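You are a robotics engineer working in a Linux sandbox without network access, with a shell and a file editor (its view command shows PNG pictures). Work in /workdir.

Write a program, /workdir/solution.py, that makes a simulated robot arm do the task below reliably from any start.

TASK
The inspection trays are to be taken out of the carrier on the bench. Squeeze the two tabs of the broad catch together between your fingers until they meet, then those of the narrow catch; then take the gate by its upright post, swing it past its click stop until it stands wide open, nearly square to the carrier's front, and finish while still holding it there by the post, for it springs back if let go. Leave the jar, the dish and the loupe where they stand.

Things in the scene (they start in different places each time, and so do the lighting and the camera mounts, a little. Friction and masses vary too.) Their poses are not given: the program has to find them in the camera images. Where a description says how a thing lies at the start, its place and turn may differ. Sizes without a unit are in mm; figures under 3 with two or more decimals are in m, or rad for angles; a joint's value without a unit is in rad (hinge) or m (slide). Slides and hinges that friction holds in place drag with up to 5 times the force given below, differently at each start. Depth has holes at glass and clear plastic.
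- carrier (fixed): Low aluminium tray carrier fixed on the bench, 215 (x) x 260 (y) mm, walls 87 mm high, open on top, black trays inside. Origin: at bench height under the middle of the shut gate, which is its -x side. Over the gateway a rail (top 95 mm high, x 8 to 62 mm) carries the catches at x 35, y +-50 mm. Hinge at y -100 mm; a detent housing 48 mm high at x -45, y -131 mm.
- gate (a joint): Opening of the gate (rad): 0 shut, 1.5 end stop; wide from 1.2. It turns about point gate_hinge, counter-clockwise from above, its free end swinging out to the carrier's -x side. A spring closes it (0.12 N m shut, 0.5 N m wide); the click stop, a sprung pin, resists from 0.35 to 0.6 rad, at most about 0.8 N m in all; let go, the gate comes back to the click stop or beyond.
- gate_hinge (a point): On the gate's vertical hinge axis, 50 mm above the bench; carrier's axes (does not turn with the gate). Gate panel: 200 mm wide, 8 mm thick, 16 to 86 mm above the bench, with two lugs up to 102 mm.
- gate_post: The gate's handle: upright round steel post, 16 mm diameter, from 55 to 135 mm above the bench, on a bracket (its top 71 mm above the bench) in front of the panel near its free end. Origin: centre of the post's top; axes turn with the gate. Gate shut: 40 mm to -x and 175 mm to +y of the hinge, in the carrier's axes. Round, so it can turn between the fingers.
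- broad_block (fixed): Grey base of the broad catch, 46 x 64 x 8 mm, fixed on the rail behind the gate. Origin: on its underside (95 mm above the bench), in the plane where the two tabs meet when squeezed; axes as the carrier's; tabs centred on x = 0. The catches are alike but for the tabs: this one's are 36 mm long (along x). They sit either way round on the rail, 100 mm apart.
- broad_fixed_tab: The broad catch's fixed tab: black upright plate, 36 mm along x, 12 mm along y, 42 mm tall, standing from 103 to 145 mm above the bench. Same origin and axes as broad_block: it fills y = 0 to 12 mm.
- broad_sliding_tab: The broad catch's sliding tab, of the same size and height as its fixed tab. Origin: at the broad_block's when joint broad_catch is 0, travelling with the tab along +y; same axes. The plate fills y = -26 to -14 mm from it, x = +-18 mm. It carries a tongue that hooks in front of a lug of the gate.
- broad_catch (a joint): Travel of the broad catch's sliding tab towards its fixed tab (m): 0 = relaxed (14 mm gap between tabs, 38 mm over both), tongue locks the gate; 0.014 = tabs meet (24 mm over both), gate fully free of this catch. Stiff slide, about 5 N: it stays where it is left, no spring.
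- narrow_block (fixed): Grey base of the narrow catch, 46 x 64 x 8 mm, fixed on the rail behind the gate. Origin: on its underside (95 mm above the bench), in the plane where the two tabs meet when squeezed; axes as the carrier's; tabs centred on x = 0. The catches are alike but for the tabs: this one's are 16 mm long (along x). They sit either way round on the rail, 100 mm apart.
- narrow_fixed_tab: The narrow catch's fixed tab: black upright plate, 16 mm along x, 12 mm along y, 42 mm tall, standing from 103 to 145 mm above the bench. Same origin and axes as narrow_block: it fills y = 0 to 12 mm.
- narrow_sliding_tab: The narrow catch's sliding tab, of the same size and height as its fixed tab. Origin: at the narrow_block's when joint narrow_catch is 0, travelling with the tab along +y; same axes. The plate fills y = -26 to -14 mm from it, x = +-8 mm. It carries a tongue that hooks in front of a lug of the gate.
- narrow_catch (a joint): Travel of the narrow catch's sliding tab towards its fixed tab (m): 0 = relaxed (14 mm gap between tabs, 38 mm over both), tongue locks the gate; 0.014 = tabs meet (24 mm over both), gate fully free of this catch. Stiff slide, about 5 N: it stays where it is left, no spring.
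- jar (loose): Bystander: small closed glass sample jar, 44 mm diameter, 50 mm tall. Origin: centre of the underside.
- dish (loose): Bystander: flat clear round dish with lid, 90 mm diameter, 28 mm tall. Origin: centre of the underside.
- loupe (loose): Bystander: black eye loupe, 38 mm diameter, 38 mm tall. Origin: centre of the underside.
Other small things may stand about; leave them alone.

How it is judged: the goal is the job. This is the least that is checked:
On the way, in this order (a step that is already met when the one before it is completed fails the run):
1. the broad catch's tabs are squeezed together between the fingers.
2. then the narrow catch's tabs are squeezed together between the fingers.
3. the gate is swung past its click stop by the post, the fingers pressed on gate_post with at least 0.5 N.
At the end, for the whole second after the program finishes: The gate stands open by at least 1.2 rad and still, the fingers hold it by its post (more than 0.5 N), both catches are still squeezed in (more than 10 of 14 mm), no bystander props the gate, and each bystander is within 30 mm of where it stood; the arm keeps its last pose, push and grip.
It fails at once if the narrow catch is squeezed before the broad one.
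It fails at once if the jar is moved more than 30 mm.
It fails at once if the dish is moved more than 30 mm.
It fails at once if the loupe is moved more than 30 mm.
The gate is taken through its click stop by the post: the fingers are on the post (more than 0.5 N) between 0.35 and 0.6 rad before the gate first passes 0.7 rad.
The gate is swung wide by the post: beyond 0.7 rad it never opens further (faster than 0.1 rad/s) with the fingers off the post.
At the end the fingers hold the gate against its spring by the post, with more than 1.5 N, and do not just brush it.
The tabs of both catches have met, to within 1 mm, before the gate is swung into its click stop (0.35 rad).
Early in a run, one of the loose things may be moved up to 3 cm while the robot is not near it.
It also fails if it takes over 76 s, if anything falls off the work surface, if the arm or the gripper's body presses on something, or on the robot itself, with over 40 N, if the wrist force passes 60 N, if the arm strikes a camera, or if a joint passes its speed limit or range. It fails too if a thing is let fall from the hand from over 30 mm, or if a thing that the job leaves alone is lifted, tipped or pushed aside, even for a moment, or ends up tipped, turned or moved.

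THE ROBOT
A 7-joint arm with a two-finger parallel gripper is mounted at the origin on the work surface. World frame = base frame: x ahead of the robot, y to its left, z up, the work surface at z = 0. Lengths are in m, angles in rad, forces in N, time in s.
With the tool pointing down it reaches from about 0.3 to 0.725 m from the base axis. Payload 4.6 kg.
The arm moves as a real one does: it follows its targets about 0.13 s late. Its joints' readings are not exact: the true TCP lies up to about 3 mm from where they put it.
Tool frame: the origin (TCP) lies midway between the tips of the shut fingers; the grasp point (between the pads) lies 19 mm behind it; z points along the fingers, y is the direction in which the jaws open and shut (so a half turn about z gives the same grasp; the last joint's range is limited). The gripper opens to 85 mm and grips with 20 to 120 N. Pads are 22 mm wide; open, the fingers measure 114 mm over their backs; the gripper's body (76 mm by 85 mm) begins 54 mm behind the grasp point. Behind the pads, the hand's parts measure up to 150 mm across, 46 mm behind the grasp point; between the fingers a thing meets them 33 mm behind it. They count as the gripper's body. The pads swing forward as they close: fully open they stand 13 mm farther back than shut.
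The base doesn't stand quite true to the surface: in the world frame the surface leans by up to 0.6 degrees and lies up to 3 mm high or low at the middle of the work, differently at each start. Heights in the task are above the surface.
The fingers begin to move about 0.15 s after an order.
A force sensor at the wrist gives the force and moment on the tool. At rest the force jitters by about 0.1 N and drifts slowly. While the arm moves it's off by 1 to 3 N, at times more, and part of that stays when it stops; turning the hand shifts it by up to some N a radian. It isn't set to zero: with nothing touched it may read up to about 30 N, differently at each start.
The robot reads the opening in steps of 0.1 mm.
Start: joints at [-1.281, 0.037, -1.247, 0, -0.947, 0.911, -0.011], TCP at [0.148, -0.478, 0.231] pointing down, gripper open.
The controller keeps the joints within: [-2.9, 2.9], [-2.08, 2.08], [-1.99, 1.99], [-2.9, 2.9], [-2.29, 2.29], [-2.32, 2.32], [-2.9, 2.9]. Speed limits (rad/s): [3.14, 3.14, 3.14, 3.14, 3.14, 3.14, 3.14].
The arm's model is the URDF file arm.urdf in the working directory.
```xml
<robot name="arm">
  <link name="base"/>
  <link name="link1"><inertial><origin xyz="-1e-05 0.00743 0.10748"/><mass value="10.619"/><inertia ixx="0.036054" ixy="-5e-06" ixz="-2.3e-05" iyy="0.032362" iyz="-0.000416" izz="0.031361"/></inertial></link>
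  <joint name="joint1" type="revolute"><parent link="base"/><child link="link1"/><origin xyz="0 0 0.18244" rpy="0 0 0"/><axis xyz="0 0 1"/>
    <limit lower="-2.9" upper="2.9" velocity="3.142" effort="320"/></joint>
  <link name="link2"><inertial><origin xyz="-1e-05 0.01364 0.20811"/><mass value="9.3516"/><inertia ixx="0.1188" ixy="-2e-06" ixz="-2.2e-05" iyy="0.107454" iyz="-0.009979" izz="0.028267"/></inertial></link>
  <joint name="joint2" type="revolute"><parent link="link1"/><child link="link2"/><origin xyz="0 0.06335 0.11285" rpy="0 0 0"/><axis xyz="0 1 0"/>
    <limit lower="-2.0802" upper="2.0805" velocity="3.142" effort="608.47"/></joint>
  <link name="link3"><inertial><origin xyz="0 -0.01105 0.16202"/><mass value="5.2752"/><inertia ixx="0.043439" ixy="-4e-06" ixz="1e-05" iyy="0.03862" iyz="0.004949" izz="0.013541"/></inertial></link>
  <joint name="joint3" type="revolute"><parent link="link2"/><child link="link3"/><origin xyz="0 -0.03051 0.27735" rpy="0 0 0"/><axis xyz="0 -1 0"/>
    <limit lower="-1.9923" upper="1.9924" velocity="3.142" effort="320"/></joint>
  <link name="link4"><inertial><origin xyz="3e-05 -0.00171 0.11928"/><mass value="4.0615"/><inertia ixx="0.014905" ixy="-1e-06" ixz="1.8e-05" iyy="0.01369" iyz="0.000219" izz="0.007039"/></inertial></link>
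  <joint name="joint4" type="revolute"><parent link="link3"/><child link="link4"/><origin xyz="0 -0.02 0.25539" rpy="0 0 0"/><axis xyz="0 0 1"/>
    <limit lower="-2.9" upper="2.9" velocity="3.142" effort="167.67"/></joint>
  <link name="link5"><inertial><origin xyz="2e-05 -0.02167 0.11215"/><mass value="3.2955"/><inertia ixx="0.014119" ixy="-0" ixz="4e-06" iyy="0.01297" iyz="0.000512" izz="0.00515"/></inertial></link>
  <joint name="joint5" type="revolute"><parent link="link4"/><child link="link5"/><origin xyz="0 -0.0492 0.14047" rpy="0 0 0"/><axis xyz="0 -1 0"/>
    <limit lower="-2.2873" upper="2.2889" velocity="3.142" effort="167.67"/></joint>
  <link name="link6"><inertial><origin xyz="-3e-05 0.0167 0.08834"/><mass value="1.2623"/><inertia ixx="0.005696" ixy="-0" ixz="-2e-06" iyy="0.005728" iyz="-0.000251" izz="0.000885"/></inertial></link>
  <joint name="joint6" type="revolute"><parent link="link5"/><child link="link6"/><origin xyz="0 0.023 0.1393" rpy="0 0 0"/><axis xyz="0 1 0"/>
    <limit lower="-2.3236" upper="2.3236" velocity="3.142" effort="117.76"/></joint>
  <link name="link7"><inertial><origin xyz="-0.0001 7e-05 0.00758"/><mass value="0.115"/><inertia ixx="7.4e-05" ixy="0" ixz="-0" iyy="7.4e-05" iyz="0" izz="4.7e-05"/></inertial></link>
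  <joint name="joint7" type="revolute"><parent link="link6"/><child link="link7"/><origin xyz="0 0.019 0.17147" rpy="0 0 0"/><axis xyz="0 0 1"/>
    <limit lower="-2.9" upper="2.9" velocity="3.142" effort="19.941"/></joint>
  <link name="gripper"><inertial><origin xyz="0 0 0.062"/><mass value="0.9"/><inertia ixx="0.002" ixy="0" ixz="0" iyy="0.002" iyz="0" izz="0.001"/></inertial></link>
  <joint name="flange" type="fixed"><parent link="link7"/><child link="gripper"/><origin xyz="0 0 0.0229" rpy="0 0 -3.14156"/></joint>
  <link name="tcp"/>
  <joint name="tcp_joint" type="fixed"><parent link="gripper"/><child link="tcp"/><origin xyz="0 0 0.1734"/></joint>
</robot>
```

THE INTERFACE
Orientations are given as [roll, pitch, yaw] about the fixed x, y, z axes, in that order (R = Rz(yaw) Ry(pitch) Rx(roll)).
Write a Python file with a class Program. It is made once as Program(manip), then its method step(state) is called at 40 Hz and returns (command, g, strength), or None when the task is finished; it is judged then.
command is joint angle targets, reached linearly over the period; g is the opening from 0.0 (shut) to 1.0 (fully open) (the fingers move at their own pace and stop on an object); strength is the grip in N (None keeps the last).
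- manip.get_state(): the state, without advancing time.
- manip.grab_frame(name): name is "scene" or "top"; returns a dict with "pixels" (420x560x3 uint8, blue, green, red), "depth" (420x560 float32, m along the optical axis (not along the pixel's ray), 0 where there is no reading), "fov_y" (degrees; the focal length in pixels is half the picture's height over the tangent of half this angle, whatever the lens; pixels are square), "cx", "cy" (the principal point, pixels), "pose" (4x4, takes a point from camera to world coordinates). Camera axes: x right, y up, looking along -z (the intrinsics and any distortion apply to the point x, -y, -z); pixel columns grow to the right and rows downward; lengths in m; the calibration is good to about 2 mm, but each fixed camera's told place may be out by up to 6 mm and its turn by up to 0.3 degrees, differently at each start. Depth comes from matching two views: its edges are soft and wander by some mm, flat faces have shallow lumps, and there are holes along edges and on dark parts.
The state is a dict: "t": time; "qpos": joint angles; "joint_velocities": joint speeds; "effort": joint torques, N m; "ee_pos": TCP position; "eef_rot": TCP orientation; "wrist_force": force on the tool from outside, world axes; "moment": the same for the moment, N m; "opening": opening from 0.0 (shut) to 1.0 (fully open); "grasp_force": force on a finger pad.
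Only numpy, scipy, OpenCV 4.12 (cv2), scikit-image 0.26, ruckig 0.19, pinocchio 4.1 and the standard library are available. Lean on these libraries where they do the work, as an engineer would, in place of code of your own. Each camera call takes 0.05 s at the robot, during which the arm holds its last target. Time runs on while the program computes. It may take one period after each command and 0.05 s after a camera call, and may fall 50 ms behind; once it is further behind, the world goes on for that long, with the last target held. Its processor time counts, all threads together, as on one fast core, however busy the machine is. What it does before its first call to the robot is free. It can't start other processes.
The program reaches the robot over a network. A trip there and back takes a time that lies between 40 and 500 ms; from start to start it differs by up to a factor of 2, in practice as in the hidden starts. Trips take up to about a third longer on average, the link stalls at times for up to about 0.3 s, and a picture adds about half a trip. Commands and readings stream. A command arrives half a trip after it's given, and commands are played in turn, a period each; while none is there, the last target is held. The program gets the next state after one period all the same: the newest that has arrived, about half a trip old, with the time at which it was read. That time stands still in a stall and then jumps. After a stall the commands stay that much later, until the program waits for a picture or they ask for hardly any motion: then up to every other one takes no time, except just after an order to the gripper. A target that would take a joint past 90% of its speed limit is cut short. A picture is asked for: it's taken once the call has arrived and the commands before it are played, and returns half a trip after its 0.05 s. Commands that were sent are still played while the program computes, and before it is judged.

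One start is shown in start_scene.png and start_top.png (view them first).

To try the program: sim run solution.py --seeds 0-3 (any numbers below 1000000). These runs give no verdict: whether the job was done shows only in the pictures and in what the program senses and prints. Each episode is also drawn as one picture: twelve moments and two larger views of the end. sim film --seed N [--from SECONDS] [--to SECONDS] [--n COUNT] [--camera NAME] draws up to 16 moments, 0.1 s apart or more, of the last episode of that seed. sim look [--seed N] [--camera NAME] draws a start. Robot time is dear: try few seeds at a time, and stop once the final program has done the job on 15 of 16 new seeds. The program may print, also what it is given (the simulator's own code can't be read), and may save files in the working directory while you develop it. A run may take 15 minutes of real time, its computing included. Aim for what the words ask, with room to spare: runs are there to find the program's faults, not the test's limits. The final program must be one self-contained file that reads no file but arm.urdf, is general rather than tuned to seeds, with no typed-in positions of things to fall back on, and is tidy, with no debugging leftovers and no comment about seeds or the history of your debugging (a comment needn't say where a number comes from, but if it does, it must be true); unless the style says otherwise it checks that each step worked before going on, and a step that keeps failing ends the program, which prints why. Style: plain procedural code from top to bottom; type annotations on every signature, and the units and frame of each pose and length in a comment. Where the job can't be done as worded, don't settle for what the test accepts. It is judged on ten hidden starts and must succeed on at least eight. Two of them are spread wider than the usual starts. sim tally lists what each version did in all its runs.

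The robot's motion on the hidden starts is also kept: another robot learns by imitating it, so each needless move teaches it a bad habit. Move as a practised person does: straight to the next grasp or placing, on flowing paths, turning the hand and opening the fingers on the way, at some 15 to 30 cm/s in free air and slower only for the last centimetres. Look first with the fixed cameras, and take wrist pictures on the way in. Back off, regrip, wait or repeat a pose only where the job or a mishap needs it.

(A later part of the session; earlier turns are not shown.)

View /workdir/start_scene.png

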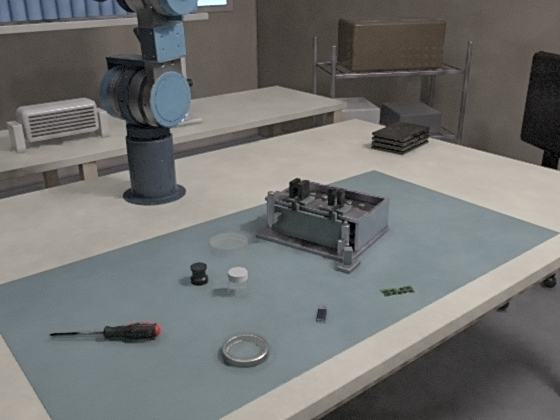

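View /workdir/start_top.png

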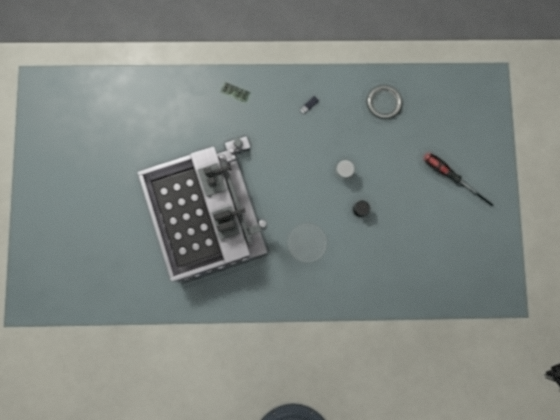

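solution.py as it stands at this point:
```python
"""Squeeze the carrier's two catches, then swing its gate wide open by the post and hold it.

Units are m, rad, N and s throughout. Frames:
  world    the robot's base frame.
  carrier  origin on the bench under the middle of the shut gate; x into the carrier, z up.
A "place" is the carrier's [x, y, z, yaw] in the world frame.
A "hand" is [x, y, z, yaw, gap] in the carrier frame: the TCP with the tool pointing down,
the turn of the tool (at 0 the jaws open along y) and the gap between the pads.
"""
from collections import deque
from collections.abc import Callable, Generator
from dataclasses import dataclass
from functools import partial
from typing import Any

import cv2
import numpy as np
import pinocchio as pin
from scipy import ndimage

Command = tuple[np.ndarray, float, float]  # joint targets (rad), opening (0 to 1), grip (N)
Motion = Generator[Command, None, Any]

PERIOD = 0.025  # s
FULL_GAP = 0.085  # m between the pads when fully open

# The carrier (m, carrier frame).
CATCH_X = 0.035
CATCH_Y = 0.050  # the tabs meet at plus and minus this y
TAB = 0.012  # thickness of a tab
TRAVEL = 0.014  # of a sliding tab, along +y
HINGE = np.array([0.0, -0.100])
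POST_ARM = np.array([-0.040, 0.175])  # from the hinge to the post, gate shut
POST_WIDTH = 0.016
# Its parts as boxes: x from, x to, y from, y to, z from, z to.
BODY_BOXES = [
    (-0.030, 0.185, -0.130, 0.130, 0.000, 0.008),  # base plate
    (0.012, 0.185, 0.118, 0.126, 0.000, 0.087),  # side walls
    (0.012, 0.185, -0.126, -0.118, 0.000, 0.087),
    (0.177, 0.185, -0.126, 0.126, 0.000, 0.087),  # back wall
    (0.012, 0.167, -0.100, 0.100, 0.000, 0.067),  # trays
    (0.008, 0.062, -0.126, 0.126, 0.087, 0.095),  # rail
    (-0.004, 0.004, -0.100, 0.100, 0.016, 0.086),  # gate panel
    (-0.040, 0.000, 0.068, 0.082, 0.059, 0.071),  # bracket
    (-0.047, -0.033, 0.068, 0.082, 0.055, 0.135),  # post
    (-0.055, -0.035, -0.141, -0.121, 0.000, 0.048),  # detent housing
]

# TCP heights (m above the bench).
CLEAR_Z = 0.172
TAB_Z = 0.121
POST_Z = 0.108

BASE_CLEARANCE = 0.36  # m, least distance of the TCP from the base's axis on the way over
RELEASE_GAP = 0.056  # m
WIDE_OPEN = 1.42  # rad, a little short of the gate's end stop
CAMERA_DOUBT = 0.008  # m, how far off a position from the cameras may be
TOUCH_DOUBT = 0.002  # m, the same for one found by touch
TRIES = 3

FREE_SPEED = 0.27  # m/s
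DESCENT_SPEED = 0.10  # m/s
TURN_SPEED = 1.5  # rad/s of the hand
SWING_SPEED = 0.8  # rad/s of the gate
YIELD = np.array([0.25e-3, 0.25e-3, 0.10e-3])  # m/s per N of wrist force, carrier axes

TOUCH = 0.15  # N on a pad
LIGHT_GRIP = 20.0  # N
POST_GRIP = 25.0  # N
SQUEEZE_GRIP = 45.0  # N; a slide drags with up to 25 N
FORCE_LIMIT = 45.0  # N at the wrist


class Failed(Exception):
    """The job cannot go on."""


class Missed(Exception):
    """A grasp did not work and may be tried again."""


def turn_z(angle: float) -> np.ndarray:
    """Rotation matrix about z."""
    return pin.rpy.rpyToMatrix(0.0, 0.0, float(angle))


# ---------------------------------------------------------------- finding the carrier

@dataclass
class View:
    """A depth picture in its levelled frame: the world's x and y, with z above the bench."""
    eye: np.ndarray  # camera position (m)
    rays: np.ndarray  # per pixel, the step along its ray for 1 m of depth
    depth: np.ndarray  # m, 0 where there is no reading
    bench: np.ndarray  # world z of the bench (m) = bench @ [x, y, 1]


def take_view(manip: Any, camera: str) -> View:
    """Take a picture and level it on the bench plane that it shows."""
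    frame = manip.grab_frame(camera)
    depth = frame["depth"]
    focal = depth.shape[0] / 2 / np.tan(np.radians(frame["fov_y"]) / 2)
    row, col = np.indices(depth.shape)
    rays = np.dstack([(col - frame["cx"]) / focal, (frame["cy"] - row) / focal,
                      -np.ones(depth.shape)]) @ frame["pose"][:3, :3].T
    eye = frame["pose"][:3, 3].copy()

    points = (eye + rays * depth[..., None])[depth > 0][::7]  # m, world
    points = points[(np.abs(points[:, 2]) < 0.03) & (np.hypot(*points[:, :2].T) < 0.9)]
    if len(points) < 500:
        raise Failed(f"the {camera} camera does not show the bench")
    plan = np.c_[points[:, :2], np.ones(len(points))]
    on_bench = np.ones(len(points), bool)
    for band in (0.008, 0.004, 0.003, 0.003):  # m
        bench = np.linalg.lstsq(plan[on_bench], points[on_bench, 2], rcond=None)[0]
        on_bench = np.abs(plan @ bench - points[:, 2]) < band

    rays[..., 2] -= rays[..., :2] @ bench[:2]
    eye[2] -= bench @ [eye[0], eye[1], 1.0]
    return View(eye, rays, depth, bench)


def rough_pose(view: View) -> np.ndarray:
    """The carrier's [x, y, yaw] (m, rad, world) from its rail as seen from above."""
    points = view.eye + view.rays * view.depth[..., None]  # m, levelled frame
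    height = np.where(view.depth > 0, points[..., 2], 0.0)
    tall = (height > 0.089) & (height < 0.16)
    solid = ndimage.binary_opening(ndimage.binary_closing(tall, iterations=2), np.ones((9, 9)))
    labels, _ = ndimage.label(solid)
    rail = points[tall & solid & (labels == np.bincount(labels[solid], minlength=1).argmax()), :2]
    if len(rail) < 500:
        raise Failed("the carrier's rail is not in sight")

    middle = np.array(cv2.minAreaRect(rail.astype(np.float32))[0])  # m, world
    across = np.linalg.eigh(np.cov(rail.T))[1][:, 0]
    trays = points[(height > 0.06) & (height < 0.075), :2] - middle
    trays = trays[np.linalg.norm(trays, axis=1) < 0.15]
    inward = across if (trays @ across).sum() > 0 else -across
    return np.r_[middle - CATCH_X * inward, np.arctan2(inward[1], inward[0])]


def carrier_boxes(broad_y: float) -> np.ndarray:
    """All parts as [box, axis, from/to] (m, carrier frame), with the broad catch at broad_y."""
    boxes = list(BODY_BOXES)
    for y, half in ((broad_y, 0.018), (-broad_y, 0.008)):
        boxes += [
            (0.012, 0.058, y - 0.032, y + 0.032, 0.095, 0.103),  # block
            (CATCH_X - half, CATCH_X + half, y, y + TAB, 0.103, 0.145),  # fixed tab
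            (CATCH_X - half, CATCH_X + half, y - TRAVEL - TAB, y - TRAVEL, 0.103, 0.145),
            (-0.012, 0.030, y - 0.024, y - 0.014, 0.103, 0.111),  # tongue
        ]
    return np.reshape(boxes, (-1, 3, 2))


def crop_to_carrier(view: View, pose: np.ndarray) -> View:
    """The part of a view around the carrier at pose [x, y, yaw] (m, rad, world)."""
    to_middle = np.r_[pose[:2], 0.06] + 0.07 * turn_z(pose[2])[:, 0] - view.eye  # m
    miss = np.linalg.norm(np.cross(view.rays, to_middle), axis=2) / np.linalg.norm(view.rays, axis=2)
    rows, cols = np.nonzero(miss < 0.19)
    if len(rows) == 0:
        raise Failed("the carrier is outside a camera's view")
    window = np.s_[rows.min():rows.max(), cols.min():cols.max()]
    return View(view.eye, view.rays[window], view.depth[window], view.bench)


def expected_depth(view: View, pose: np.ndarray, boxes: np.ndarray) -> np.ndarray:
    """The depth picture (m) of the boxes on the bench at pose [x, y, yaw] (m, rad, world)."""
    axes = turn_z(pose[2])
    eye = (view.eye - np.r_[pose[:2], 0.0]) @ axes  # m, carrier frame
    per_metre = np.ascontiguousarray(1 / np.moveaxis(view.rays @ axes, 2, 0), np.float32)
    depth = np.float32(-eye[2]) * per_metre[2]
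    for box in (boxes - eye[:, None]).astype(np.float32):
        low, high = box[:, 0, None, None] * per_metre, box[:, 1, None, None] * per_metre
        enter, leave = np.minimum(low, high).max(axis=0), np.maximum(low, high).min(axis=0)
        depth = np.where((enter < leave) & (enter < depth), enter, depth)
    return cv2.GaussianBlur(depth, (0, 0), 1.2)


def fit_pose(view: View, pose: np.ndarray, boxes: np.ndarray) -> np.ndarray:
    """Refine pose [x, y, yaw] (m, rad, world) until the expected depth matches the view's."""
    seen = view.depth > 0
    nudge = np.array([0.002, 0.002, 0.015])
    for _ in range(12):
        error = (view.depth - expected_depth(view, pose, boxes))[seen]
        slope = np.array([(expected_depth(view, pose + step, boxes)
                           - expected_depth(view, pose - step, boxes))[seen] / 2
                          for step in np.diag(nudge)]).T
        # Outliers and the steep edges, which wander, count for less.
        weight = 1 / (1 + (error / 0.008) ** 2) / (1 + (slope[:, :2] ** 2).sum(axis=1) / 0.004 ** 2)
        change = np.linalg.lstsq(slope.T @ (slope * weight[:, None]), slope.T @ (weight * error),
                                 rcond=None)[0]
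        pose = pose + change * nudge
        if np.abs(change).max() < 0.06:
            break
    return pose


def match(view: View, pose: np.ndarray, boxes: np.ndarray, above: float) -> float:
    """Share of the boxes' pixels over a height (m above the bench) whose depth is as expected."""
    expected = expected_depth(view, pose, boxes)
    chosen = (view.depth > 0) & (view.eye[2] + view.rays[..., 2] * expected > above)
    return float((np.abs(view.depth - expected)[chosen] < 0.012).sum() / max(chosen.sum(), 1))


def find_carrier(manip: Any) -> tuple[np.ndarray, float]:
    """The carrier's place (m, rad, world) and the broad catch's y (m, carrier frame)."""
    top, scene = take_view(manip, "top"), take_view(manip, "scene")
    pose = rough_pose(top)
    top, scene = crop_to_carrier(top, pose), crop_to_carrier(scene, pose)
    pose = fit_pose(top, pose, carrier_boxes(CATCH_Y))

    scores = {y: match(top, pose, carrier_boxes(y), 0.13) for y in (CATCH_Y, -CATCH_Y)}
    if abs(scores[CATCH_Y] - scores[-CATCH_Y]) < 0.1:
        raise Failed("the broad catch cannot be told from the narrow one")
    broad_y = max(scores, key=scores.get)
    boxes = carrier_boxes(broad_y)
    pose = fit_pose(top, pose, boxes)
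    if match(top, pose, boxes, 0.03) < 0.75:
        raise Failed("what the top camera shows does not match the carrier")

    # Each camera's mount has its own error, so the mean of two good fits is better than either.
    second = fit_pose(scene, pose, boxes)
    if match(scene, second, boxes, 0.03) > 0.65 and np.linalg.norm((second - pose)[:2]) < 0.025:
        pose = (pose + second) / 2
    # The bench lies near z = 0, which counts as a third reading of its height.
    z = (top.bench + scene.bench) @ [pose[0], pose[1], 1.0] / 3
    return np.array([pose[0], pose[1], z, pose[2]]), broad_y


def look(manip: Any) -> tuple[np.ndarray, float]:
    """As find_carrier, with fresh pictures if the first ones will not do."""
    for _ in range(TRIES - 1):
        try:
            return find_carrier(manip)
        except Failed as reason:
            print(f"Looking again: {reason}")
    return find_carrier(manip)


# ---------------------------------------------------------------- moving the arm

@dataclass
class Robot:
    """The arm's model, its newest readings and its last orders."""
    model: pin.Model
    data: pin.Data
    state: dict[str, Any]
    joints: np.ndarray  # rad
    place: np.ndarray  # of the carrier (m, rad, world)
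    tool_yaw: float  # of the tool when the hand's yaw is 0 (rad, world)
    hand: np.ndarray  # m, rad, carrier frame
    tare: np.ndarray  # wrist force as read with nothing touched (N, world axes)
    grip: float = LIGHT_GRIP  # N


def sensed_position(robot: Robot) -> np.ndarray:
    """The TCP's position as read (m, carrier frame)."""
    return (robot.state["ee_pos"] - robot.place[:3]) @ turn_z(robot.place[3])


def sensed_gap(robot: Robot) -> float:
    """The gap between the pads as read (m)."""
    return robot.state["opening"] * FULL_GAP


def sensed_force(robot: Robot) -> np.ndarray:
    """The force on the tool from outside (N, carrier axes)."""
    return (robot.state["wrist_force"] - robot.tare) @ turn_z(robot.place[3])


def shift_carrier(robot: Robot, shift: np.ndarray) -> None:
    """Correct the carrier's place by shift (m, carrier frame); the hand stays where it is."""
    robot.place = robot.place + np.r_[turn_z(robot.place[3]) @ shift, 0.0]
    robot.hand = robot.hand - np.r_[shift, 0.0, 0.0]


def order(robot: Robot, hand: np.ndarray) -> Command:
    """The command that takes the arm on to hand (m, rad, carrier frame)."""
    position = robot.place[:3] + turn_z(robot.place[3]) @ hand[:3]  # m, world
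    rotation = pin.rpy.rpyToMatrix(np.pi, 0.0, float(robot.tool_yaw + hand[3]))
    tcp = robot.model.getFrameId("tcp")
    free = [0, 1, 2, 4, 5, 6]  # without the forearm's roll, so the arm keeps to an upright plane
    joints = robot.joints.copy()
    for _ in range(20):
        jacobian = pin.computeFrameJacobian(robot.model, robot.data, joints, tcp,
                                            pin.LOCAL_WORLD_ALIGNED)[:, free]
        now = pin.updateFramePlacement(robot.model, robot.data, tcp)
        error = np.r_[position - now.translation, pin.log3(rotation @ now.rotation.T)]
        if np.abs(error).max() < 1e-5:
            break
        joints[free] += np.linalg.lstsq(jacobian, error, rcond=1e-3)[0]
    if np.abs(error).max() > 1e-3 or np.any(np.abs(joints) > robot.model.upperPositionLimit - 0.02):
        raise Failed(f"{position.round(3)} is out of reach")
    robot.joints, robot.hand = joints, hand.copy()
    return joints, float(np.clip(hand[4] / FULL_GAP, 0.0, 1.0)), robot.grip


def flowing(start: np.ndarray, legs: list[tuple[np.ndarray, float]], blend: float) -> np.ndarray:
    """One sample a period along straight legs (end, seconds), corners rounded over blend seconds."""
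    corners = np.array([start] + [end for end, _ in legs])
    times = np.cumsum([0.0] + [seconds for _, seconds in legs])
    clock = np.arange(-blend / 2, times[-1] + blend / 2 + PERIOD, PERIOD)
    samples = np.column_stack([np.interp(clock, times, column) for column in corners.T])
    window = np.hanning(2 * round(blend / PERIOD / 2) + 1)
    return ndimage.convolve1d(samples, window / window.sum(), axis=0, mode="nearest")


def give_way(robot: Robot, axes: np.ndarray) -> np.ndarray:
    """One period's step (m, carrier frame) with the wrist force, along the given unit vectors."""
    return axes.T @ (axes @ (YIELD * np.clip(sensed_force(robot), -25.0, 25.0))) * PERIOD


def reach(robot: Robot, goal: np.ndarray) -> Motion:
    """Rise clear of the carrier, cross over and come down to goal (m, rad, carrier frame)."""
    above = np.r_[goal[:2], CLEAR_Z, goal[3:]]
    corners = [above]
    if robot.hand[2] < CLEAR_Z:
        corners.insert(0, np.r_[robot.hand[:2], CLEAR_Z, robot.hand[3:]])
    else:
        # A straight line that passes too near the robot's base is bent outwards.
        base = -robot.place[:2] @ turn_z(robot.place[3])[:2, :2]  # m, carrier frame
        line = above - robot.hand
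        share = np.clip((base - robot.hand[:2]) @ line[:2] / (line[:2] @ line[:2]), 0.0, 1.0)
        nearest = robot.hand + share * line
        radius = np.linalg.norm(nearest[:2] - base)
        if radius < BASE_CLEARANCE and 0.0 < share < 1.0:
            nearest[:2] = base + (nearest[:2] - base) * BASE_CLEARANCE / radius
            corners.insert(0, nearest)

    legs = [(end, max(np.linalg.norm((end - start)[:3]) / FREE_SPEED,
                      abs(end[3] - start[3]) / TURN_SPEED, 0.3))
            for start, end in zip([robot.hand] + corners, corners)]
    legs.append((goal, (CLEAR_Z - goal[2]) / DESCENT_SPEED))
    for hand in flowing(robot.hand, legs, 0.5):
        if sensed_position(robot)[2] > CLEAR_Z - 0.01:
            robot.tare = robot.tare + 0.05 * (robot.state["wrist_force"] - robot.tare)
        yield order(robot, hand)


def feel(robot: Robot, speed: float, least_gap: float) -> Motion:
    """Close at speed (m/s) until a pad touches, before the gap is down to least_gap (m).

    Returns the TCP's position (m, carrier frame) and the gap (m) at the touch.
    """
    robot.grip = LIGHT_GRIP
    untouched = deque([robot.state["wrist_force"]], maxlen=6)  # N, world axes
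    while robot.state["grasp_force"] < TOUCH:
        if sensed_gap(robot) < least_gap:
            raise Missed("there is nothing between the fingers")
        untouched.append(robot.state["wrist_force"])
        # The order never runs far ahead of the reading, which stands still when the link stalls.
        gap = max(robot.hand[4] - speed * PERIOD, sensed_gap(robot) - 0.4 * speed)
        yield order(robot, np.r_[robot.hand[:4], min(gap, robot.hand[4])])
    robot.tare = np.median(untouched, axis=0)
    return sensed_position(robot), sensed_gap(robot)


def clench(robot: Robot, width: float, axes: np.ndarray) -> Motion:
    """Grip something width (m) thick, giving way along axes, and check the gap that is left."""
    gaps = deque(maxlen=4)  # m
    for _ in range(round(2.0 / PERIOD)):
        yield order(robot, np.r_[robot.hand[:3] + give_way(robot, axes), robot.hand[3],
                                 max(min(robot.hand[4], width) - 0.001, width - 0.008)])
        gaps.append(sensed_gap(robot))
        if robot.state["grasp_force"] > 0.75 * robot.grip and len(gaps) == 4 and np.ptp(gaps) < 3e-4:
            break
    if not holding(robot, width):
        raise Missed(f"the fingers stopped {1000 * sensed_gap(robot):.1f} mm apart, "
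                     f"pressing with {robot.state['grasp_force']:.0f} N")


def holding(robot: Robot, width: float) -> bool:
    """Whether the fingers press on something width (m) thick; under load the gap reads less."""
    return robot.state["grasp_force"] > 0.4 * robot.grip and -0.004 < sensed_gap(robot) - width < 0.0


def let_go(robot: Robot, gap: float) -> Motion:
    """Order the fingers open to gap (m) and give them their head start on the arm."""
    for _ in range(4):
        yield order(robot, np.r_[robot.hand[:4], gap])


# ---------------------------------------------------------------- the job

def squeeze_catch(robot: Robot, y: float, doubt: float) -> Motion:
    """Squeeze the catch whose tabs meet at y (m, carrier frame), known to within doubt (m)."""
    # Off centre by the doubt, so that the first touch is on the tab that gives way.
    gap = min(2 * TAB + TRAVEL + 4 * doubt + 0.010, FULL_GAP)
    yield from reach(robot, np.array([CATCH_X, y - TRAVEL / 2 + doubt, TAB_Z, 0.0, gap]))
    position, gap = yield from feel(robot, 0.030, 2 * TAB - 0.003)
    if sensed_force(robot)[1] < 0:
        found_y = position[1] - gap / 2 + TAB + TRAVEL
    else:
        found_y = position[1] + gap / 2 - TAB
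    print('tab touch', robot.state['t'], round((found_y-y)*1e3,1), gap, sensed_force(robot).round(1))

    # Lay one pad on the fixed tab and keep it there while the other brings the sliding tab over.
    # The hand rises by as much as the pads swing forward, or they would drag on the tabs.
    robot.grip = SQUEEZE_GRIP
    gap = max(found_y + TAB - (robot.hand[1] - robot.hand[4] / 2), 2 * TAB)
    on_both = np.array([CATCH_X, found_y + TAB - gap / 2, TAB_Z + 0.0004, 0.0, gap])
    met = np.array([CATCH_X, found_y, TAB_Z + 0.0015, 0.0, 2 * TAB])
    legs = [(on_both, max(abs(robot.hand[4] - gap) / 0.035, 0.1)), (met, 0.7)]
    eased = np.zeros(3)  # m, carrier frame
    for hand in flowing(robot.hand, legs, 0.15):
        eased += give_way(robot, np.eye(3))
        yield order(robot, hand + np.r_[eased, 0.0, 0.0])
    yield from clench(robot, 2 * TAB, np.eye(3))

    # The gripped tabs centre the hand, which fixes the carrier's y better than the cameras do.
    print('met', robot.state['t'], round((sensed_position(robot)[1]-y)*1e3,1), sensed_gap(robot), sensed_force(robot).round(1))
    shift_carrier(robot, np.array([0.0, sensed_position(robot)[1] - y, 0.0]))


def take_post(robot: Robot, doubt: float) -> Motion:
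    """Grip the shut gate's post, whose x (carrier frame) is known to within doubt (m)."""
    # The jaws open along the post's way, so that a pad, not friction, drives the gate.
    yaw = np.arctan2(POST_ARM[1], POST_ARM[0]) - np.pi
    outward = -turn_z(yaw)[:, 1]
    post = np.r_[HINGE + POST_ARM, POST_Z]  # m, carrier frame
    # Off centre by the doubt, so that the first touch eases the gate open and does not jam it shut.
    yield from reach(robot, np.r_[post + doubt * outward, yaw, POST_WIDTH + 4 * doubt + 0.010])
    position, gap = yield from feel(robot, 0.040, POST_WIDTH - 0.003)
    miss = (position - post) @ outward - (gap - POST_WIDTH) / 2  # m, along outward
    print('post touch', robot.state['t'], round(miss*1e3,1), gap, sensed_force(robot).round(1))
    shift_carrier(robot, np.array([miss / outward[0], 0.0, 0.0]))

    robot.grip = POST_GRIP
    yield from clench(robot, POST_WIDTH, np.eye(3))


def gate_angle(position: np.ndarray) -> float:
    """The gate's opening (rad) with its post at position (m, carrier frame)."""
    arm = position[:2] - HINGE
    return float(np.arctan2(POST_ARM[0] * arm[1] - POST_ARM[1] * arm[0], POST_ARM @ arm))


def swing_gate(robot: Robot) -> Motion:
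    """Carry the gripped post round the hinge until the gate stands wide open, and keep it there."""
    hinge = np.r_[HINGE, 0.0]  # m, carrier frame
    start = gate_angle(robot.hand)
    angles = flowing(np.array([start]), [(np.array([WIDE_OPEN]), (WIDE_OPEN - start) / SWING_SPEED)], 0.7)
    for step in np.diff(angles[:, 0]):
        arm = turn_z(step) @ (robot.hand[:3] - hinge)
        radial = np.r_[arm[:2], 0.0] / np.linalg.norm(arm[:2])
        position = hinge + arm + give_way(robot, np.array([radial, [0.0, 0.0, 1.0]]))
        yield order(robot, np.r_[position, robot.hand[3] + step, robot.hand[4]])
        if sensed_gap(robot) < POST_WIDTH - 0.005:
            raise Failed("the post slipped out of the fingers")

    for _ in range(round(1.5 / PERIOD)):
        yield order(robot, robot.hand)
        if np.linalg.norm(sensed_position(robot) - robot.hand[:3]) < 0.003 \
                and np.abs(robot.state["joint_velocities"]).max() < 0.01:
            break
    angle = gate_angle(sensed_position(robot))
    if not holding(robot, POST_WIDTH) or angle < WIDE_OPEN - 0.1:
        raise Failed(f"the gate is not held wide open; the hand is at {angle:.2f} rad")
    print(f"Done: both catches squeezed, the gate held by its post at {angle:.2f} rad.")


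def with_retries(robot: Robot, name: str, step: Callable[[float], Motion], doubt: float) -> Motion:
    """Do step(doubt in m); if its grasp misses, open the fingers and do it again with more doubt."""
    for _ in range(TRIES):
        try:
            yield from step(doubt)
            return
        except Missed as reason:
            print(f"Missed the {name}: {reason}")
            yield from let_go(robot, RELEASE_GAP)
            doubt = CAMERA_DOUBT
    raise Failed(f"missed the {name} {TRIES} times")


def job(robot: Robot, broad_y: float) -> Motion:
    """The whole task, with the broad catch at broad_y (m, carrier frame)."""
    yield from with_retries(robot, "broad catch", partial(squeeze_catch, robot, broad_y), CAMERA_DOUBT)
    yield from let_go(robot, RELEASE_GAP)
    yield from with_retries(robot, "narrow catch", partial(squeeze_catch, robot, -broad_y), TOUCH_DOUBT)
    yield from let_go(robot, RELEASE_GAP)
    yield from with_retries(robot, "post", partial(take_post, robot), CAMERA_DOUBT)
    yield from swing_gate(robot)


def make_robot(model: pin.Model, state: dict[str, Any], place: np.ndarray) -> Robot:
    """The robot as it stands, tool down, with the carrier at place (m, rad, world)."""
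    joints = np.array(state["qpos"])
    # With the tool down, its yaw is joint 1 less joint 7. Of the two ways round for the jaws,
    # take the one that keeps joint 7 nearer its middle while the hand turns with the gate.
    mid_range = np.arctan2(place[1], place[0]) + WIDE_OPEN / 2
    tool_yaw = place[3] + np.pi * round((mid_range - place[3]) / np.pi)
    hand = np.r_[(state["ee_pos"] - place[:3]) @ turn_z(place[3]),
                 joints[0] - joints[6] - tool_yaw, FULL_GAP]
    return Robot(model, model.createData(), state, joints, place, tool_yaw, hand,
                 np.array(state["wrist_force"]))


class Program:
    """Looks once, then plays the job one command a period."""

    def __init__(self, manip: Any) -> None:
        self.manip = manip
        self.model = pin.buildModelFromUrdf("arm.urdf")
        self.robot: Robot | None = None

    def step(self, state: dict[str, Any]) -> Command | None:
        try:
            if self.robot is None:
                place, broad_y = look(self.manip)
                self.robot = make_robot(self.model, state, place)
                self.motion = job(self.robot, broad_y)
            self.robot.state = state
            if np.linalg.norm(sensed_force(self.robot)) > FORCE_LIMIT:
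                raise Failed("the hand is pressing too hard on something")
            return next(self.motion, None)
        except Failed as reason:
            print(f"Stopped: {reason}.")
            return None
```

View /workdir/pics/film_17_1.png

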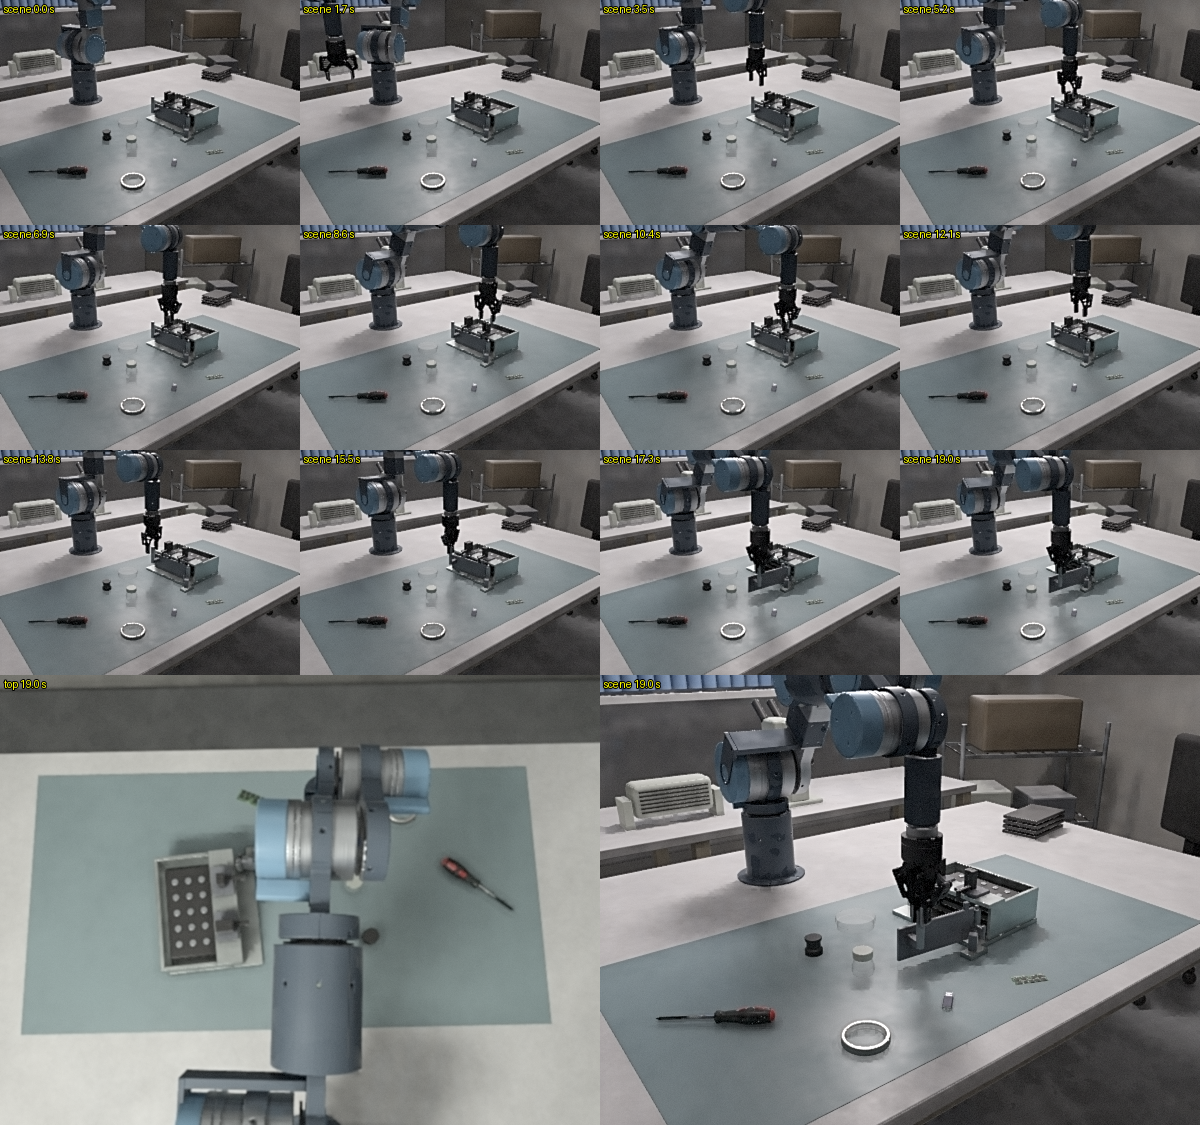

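```bash
cd /workdir; python - <<'E'
s=open('solution.py').read()
a=s.index('def feel('); b=s.index('def gate_angle')
s=s[:a]+'''def pad_setback(gap: float) -> float:
    """How far the pads stand behind their shut position at a gap (m); each swings on a link."""
    link, inset = 0.0575, 0.0056  # m
    return float(np.sqrt(link ** 2 - inset ** 2) - np.sqrt(link ** 2 - (gap / 2 - inset) ** 2))


def level_hand(tips: np.ndarray) -> np.ndarray:
    """The hand for tips, a hand whose z is that of the pads' tips (m, rad, carrier frame)."""
    return tips - [0.0, 0.0, pad_setback(tips[4]), 0.0, 0.0]


def closed_to(hand: np.ndarray, gap: float) -> np.ndarray:
    """The hand at another gap (m) with its pads at the same height, so that they do not drag."""
    return level_hand(np.r_[hand[:2], hand[2] + pad_setback(hand[4]), hand[3], gap])


def feel(robot: Robot, name: str, speed: float, least_gap: float) -> Motion:
    """Close at speed (m/s) until a pad touches, which must be before the gap is least_gap (m).

    Returns the TCP's position (m, carrier frame) and the gap (m) at the touch.
    """
    robot.grip = LIGHT_GRIP
    free_gap = sensed_gap(robot)
    free_forces = deque([robot.state["wrist_force"]], maxlen=6)  # N, world axes
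    while robot.state["grasp_force"] < TOUCH:
        free_gap = sensed_gap(robot)
        free_forces.append(robot.state["wrist_force"])
        if free_gap < least_gap:
            raise Failed(f"the {name} is not between the fingers")
        # The order never runs far ahead of the reading, which stands still when the link stalls.
        lead_left = robot.hand[4] - (free_gap - 0.35 * speed)
        yield order(robot, closed_to(robot.hand, robot.hand[4] - np.clip(lead_left, 0, speed * PERIOD)))
    robot.tare = np.median(free_forces, axis=0)
    return sensed_position(robot), (free_gap + sensed_gap(robot)) / 2


def holding(robot: Robot, width: float) -> bool:
    """Whether the fingers press firmly on something width (m) thick."""
    force = robot.state["grasp_force"]
    return force > 0.7 * robot.grip and -0.0025 < sensed_gap(robot) + FINGER_GIVE * force - width < 0.0007


def clench(robot: Robot, name: str, width: float, grip: float) -> Motion:
    """Grip (N) something width (m) thick, letting it centre the hand; harder if it will not shut."""
    for attempt in range(TRIES):
        robot.grip = grip * (1 + attempt / 2)
        held = 0
        for _ in range(round(1.5 / PERIOD)):
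            gap = max(robot.hand[4] - 0.040 * PERIOD, width - 0.008)
            hand = closed_to(robot.hand, gap) if gap > width else np.r_[robot.hand[:4], gap]
            yield order(robot, hand + np.r_[give_way(robot, np.eye(3)), 0.0, 0.0])
            held = held + 1 if holding(robot, width) else 0
            if held >= 3:
                return
        print(f"On the {name} the fingers stand {1000 * sensed_gap(robot):.1f} mm apart, "
              f"pressing with {robot.state['grasp_force']:.0f} N.")
    raise Failed(f"the fingers did not close properly on the {name}")


def let_go(robot: Robot) -> Motion:
    """Order the fingers open and give them their head start on the arm."""
    for _ in range(2):
        yield order(robot, np.r_[robot.hand[:4], OPEN_GAP])


# ---------------------------------------------------------------- the job

def feel_for_catch(robot: Robot, name: str, y: float) -> Motion:
    """Come down astride the catch seen at y (m, carrier frame) and correct the carrier's y by touch."""
    # Off centre, so that in spite of the cameras' error the first touch is on the tab that gives way.
    yield from reach(robot, level_hand(np.array([CATCH_X, y + 0.003, TAB_Z, 0.0, 0.082])))
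    position, gap = yield from feel(robot, name, 0.030, 2 * TAB - 0.003)
    if sensed_force(robot)[1] < 0:
        found_y = position[1] - gap / 2 + TAB + TRAVEL - TAB_SLACK
    else:
        found_y = position[1] + gap / 2 - TAB
    print('tab touch', robot.state['t'], round((found_y-y)*1e3,1), gap, sensed_force(robot).round(1))
    shift_carrier(robot, np.array([0.0, found_y - y, 0.0]))


def squeeze_catch(robot: Robot, name: str, y: float) -> Motion:
    """With the fingers astride it, squeeze the catch whose tabs meet at y (m, carrier frame)."""
    # Lay one pad on the fixed tab and keep it there while the other brings the sliding tab over.
    robot.grip = SQUEEZE_GRIP
    fixed_pad = y + TAB - 0.001  # m, carrier frame; pressing a little
    sliding_pad = max(robot.hand[1] - robot.hand[4] / 2, y - TAB - TRAVEL)
    gap = float(np.clip(fixed_pad - sliding_pad, 2 * TAB, robot.hand[4]))
    start = robot.hand + [0.0, 0.0, pad_setback(robot.hand[4]), 0.0, 0.0]
    on_both = np.array([CATCH_X, fixed_pad - gap / 2, TAB_Z, 0.0, gap])
    met = np.array([CATCH_X, y, TAB_Z, 0.0, 2 * TAB])
    legs = [(on_both, max((start[4] - gap) / 0.040, abs(start[1] - on_both[1]) / 0.030, 0.1)),
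            (met, 0.6)]
    eased = np.zeros(5)
    for tips in flowing(start, legs, 0.15):
        eased[:3] += give_way(robot, np.eye(3))
        yield order(robot, level_hand(tips) + eased)
    yield from clench(robot, name, 2 * TAB, SQUEEZE_GRIP)

    # The gripped tabs have centred the hand on the plane where they meet.
    print('met', robot.state['t'], round((sensed_position(robot)[1]-y)*1e3,1), sensed_gap(robot), robot.state['grasp_force'], sensed_force(robot).round(1))
    shift_carrier(robot, np.array([0.0, sensed_position(robot)[1] - y, 0.0]))
    yield from let_go(robot)


def take_post(robot: Robot) -> Motion:
    """Grip the shut gate's post, and correct the carrier's x by where the post is touched."""
    # The jaws open along the post's way, so that a pad, not friction, drives the gate.
    yaw = np.arctan2(POST_ARM[1], POST_ARM[0]) - np.pi
    outward = -turn_z(yaw)[:, 1]
    post = np.r_[HINGE + POST_ARM, POST_Z]  # m, carrier frame
    # Off centre, so that the first touch eases the gate open and does not jam it against its stop.
    yield from reach(robot, level_hand(np.r_[post + 0.008 * outward, yaw, 0.058]))
    position, gap = yield from feel(robot, "post", 0.045, POST_WIDTH - 0.003)
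    miss = (position - post) @ outward - (gap - POST_WIDTH) / 2  # m, along outward
    print('post touch', robot.state['t'], round(miss*1e3,1), gap, sensed_force(robot).round(1))
    shift_carrier(robot, np.array([miss / outward[0], 0.0, 0.0]))
    yield from clench(robot, "post", POST_WIDTH, POST_GRIP)


'''+s[b:]
a=s.index('def with_retries'); b=s.index('def make_robot')
s=s[:a]+'''def job(robot: Robot, broad_y: float) -> Motion:
    """The whole task, with the broad catch at broad_y (m, carrier frame)."""
    yield from feel_for_catch(robot, "broad catch", broad_y)
    yield from squeeze_catch(robot, "broad catch", broad_y)
    astride_narrow = np.array([CATCH_X, -broad_y - TRAVEL / 2, TAB_Z, 0.0, OPEN_GAP])
    yield from reach(robot, level_hand(astride_narrow))
    yield from squeeze_catch(robot, "narrow catch", -broad_y)
    yield from take_post(robot)
    yield from swing_gate(robot)


'''+s[b:]
s=s.replace('''

class Missed(Exception):
    """A grasp did not work and may be tried again."""
''','')
s=s.replace("Callable, Generator","Generator").replace("from functools import partial\n","")
s=s.replace('''CAMERA_DOUBT = 0.008  # m, how far off a position from the cameras may be
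TOUCH_DOUBT = 0.002  # m, the same for one found by touch
''','').replace("RELEASE_GAP = 0.056  # m","OPEN_GAP = 0.052  # m, enough to pass over a catch")
s=s.replace('''# TCP heights (m above the bench).
CLEAR_Z = 0.172
TAB_Z = 0.121
POST_Z = 0.108
''','''# Heights (m above the bench).
CLEAR_Z = 0.170  # of the TCP between grasps
TAB_Z = 0.122  # of the pads' tips on the tabs, above the tongues
POST_Z = 0.109  # of the pads' tips on the post, above the gate's lugs
''')
s=s.replace('''TRAVEL = 0.014  # of a sliding tab, along +y
''','''TRAVEL = 0.014  # of a sliding tab, along +y
TAB_SLACK = 0.0015  # how far along its travel a sliding tab is typically first felt
''').replace('''pads when fully open
''','''pads when fully open
FINGER_GIVE = 0.035e-3  # m per N of grip by which the gap reads too small
''').replace("SQUEEZE_GRIP = 45.0","SQUEEZE_GRIP = 38.0").replace("FORCE_LIMIT = 45.0","FORCE_LIMIT = 50.0").replace("0.10e-3]","0.07e-3]")
open('solution.py','w').write(s)
E
cat solution.py log.txt > dev.py; sim run dev.py --seeds 0,8,11 || sim run dev.py --seeds 0
```

```text
seed 0: ran (18.37 s, 0.21 s of it while the program computed)
  peaks (forces smoothed over 0.04 s; joint_speed as a share of its limit): {'wrist_N': 18.58, 'joint_speed': 0.47}
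  printed:
    tab touch 6.0083 5.2 0.044557816159250585 [-0.4 -2.2  1.4]
    met 7.2583 0.7 0.022454332552693215 37.534359097480774 [-0.3  7.6  9.8]
    met 10.5833 0.0 0.022454332552693215 37.272305488586426 [-3.5  2.3  3.9]
    post touch 13.975 2.7 0.02652418032786886 [3.7 0.9 1. ]
    Done: both catches squeezed, the gate held by its post at 1.42 rad.
    /workdir/logs/1799221902.141.pkl
seed 8: ran (19.92 s, 0.19 s of it while the program computed)
  peaks (forces smoothed over 0.04 s; joint_speed as a share of its limit): {'wrist_N': 23.33, 'joint_speed': 0.43}
  printed:
    tab touch 7.0167 3.8 0.04694358899297424 [-0.5 -7.7  0.2]
    met 8.4667 1.2 0.022735011709601877 38.57847332954407 [-1.8  7.7  2.3]
    met 11.8667 0.2 0.022454332552693215 37.40607798099518 [-2.2 -0.4  0.3]
    post touch 15.1083 -4.1 0.040137119437939114 [ 1.4  0.3 -0.1]
    Done: both catches squeezed, the gate held by its post at 1.42 rad.
    /workdir/logs/1799221903.417.pkl
seed 11: ran (18.98 s, 0.2 s of it while the program computed)
  peaks (forces smoothed over 0.04 s; joint_speed as a share of its limit): {'wrist_N': 19.59, 'joint_speed': 0.46}
  printed:
    tab touch 5.9833 -0.4 0.05571481264637003 [-0.4 -2.5 -0. ]
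    met 7.6833 -0.1 0.022594672131147544 38.44321310520172 [-3.5  5.   7.7]
    met 11.0417 0.1 0.02231399297423888 37.2346830368042 [-2.8  1.   0.3]
    post touch 14.1167 -6.1 0.04364560889929743 [ 2.1  0.7 -0.1]
    Done: both catches squeezed, the gate held by its post at 1.42 rad.
    /workdir/logs/1799221902.280.pkl
seed 0 drawn, picture: /workdir/pics/film_20_0.png
seed 8 drawn, picture: /workdir/pics/film_20_8.png
seed 11 drawn, picture: /workdir/pics/film_20_11.png
3 run
```

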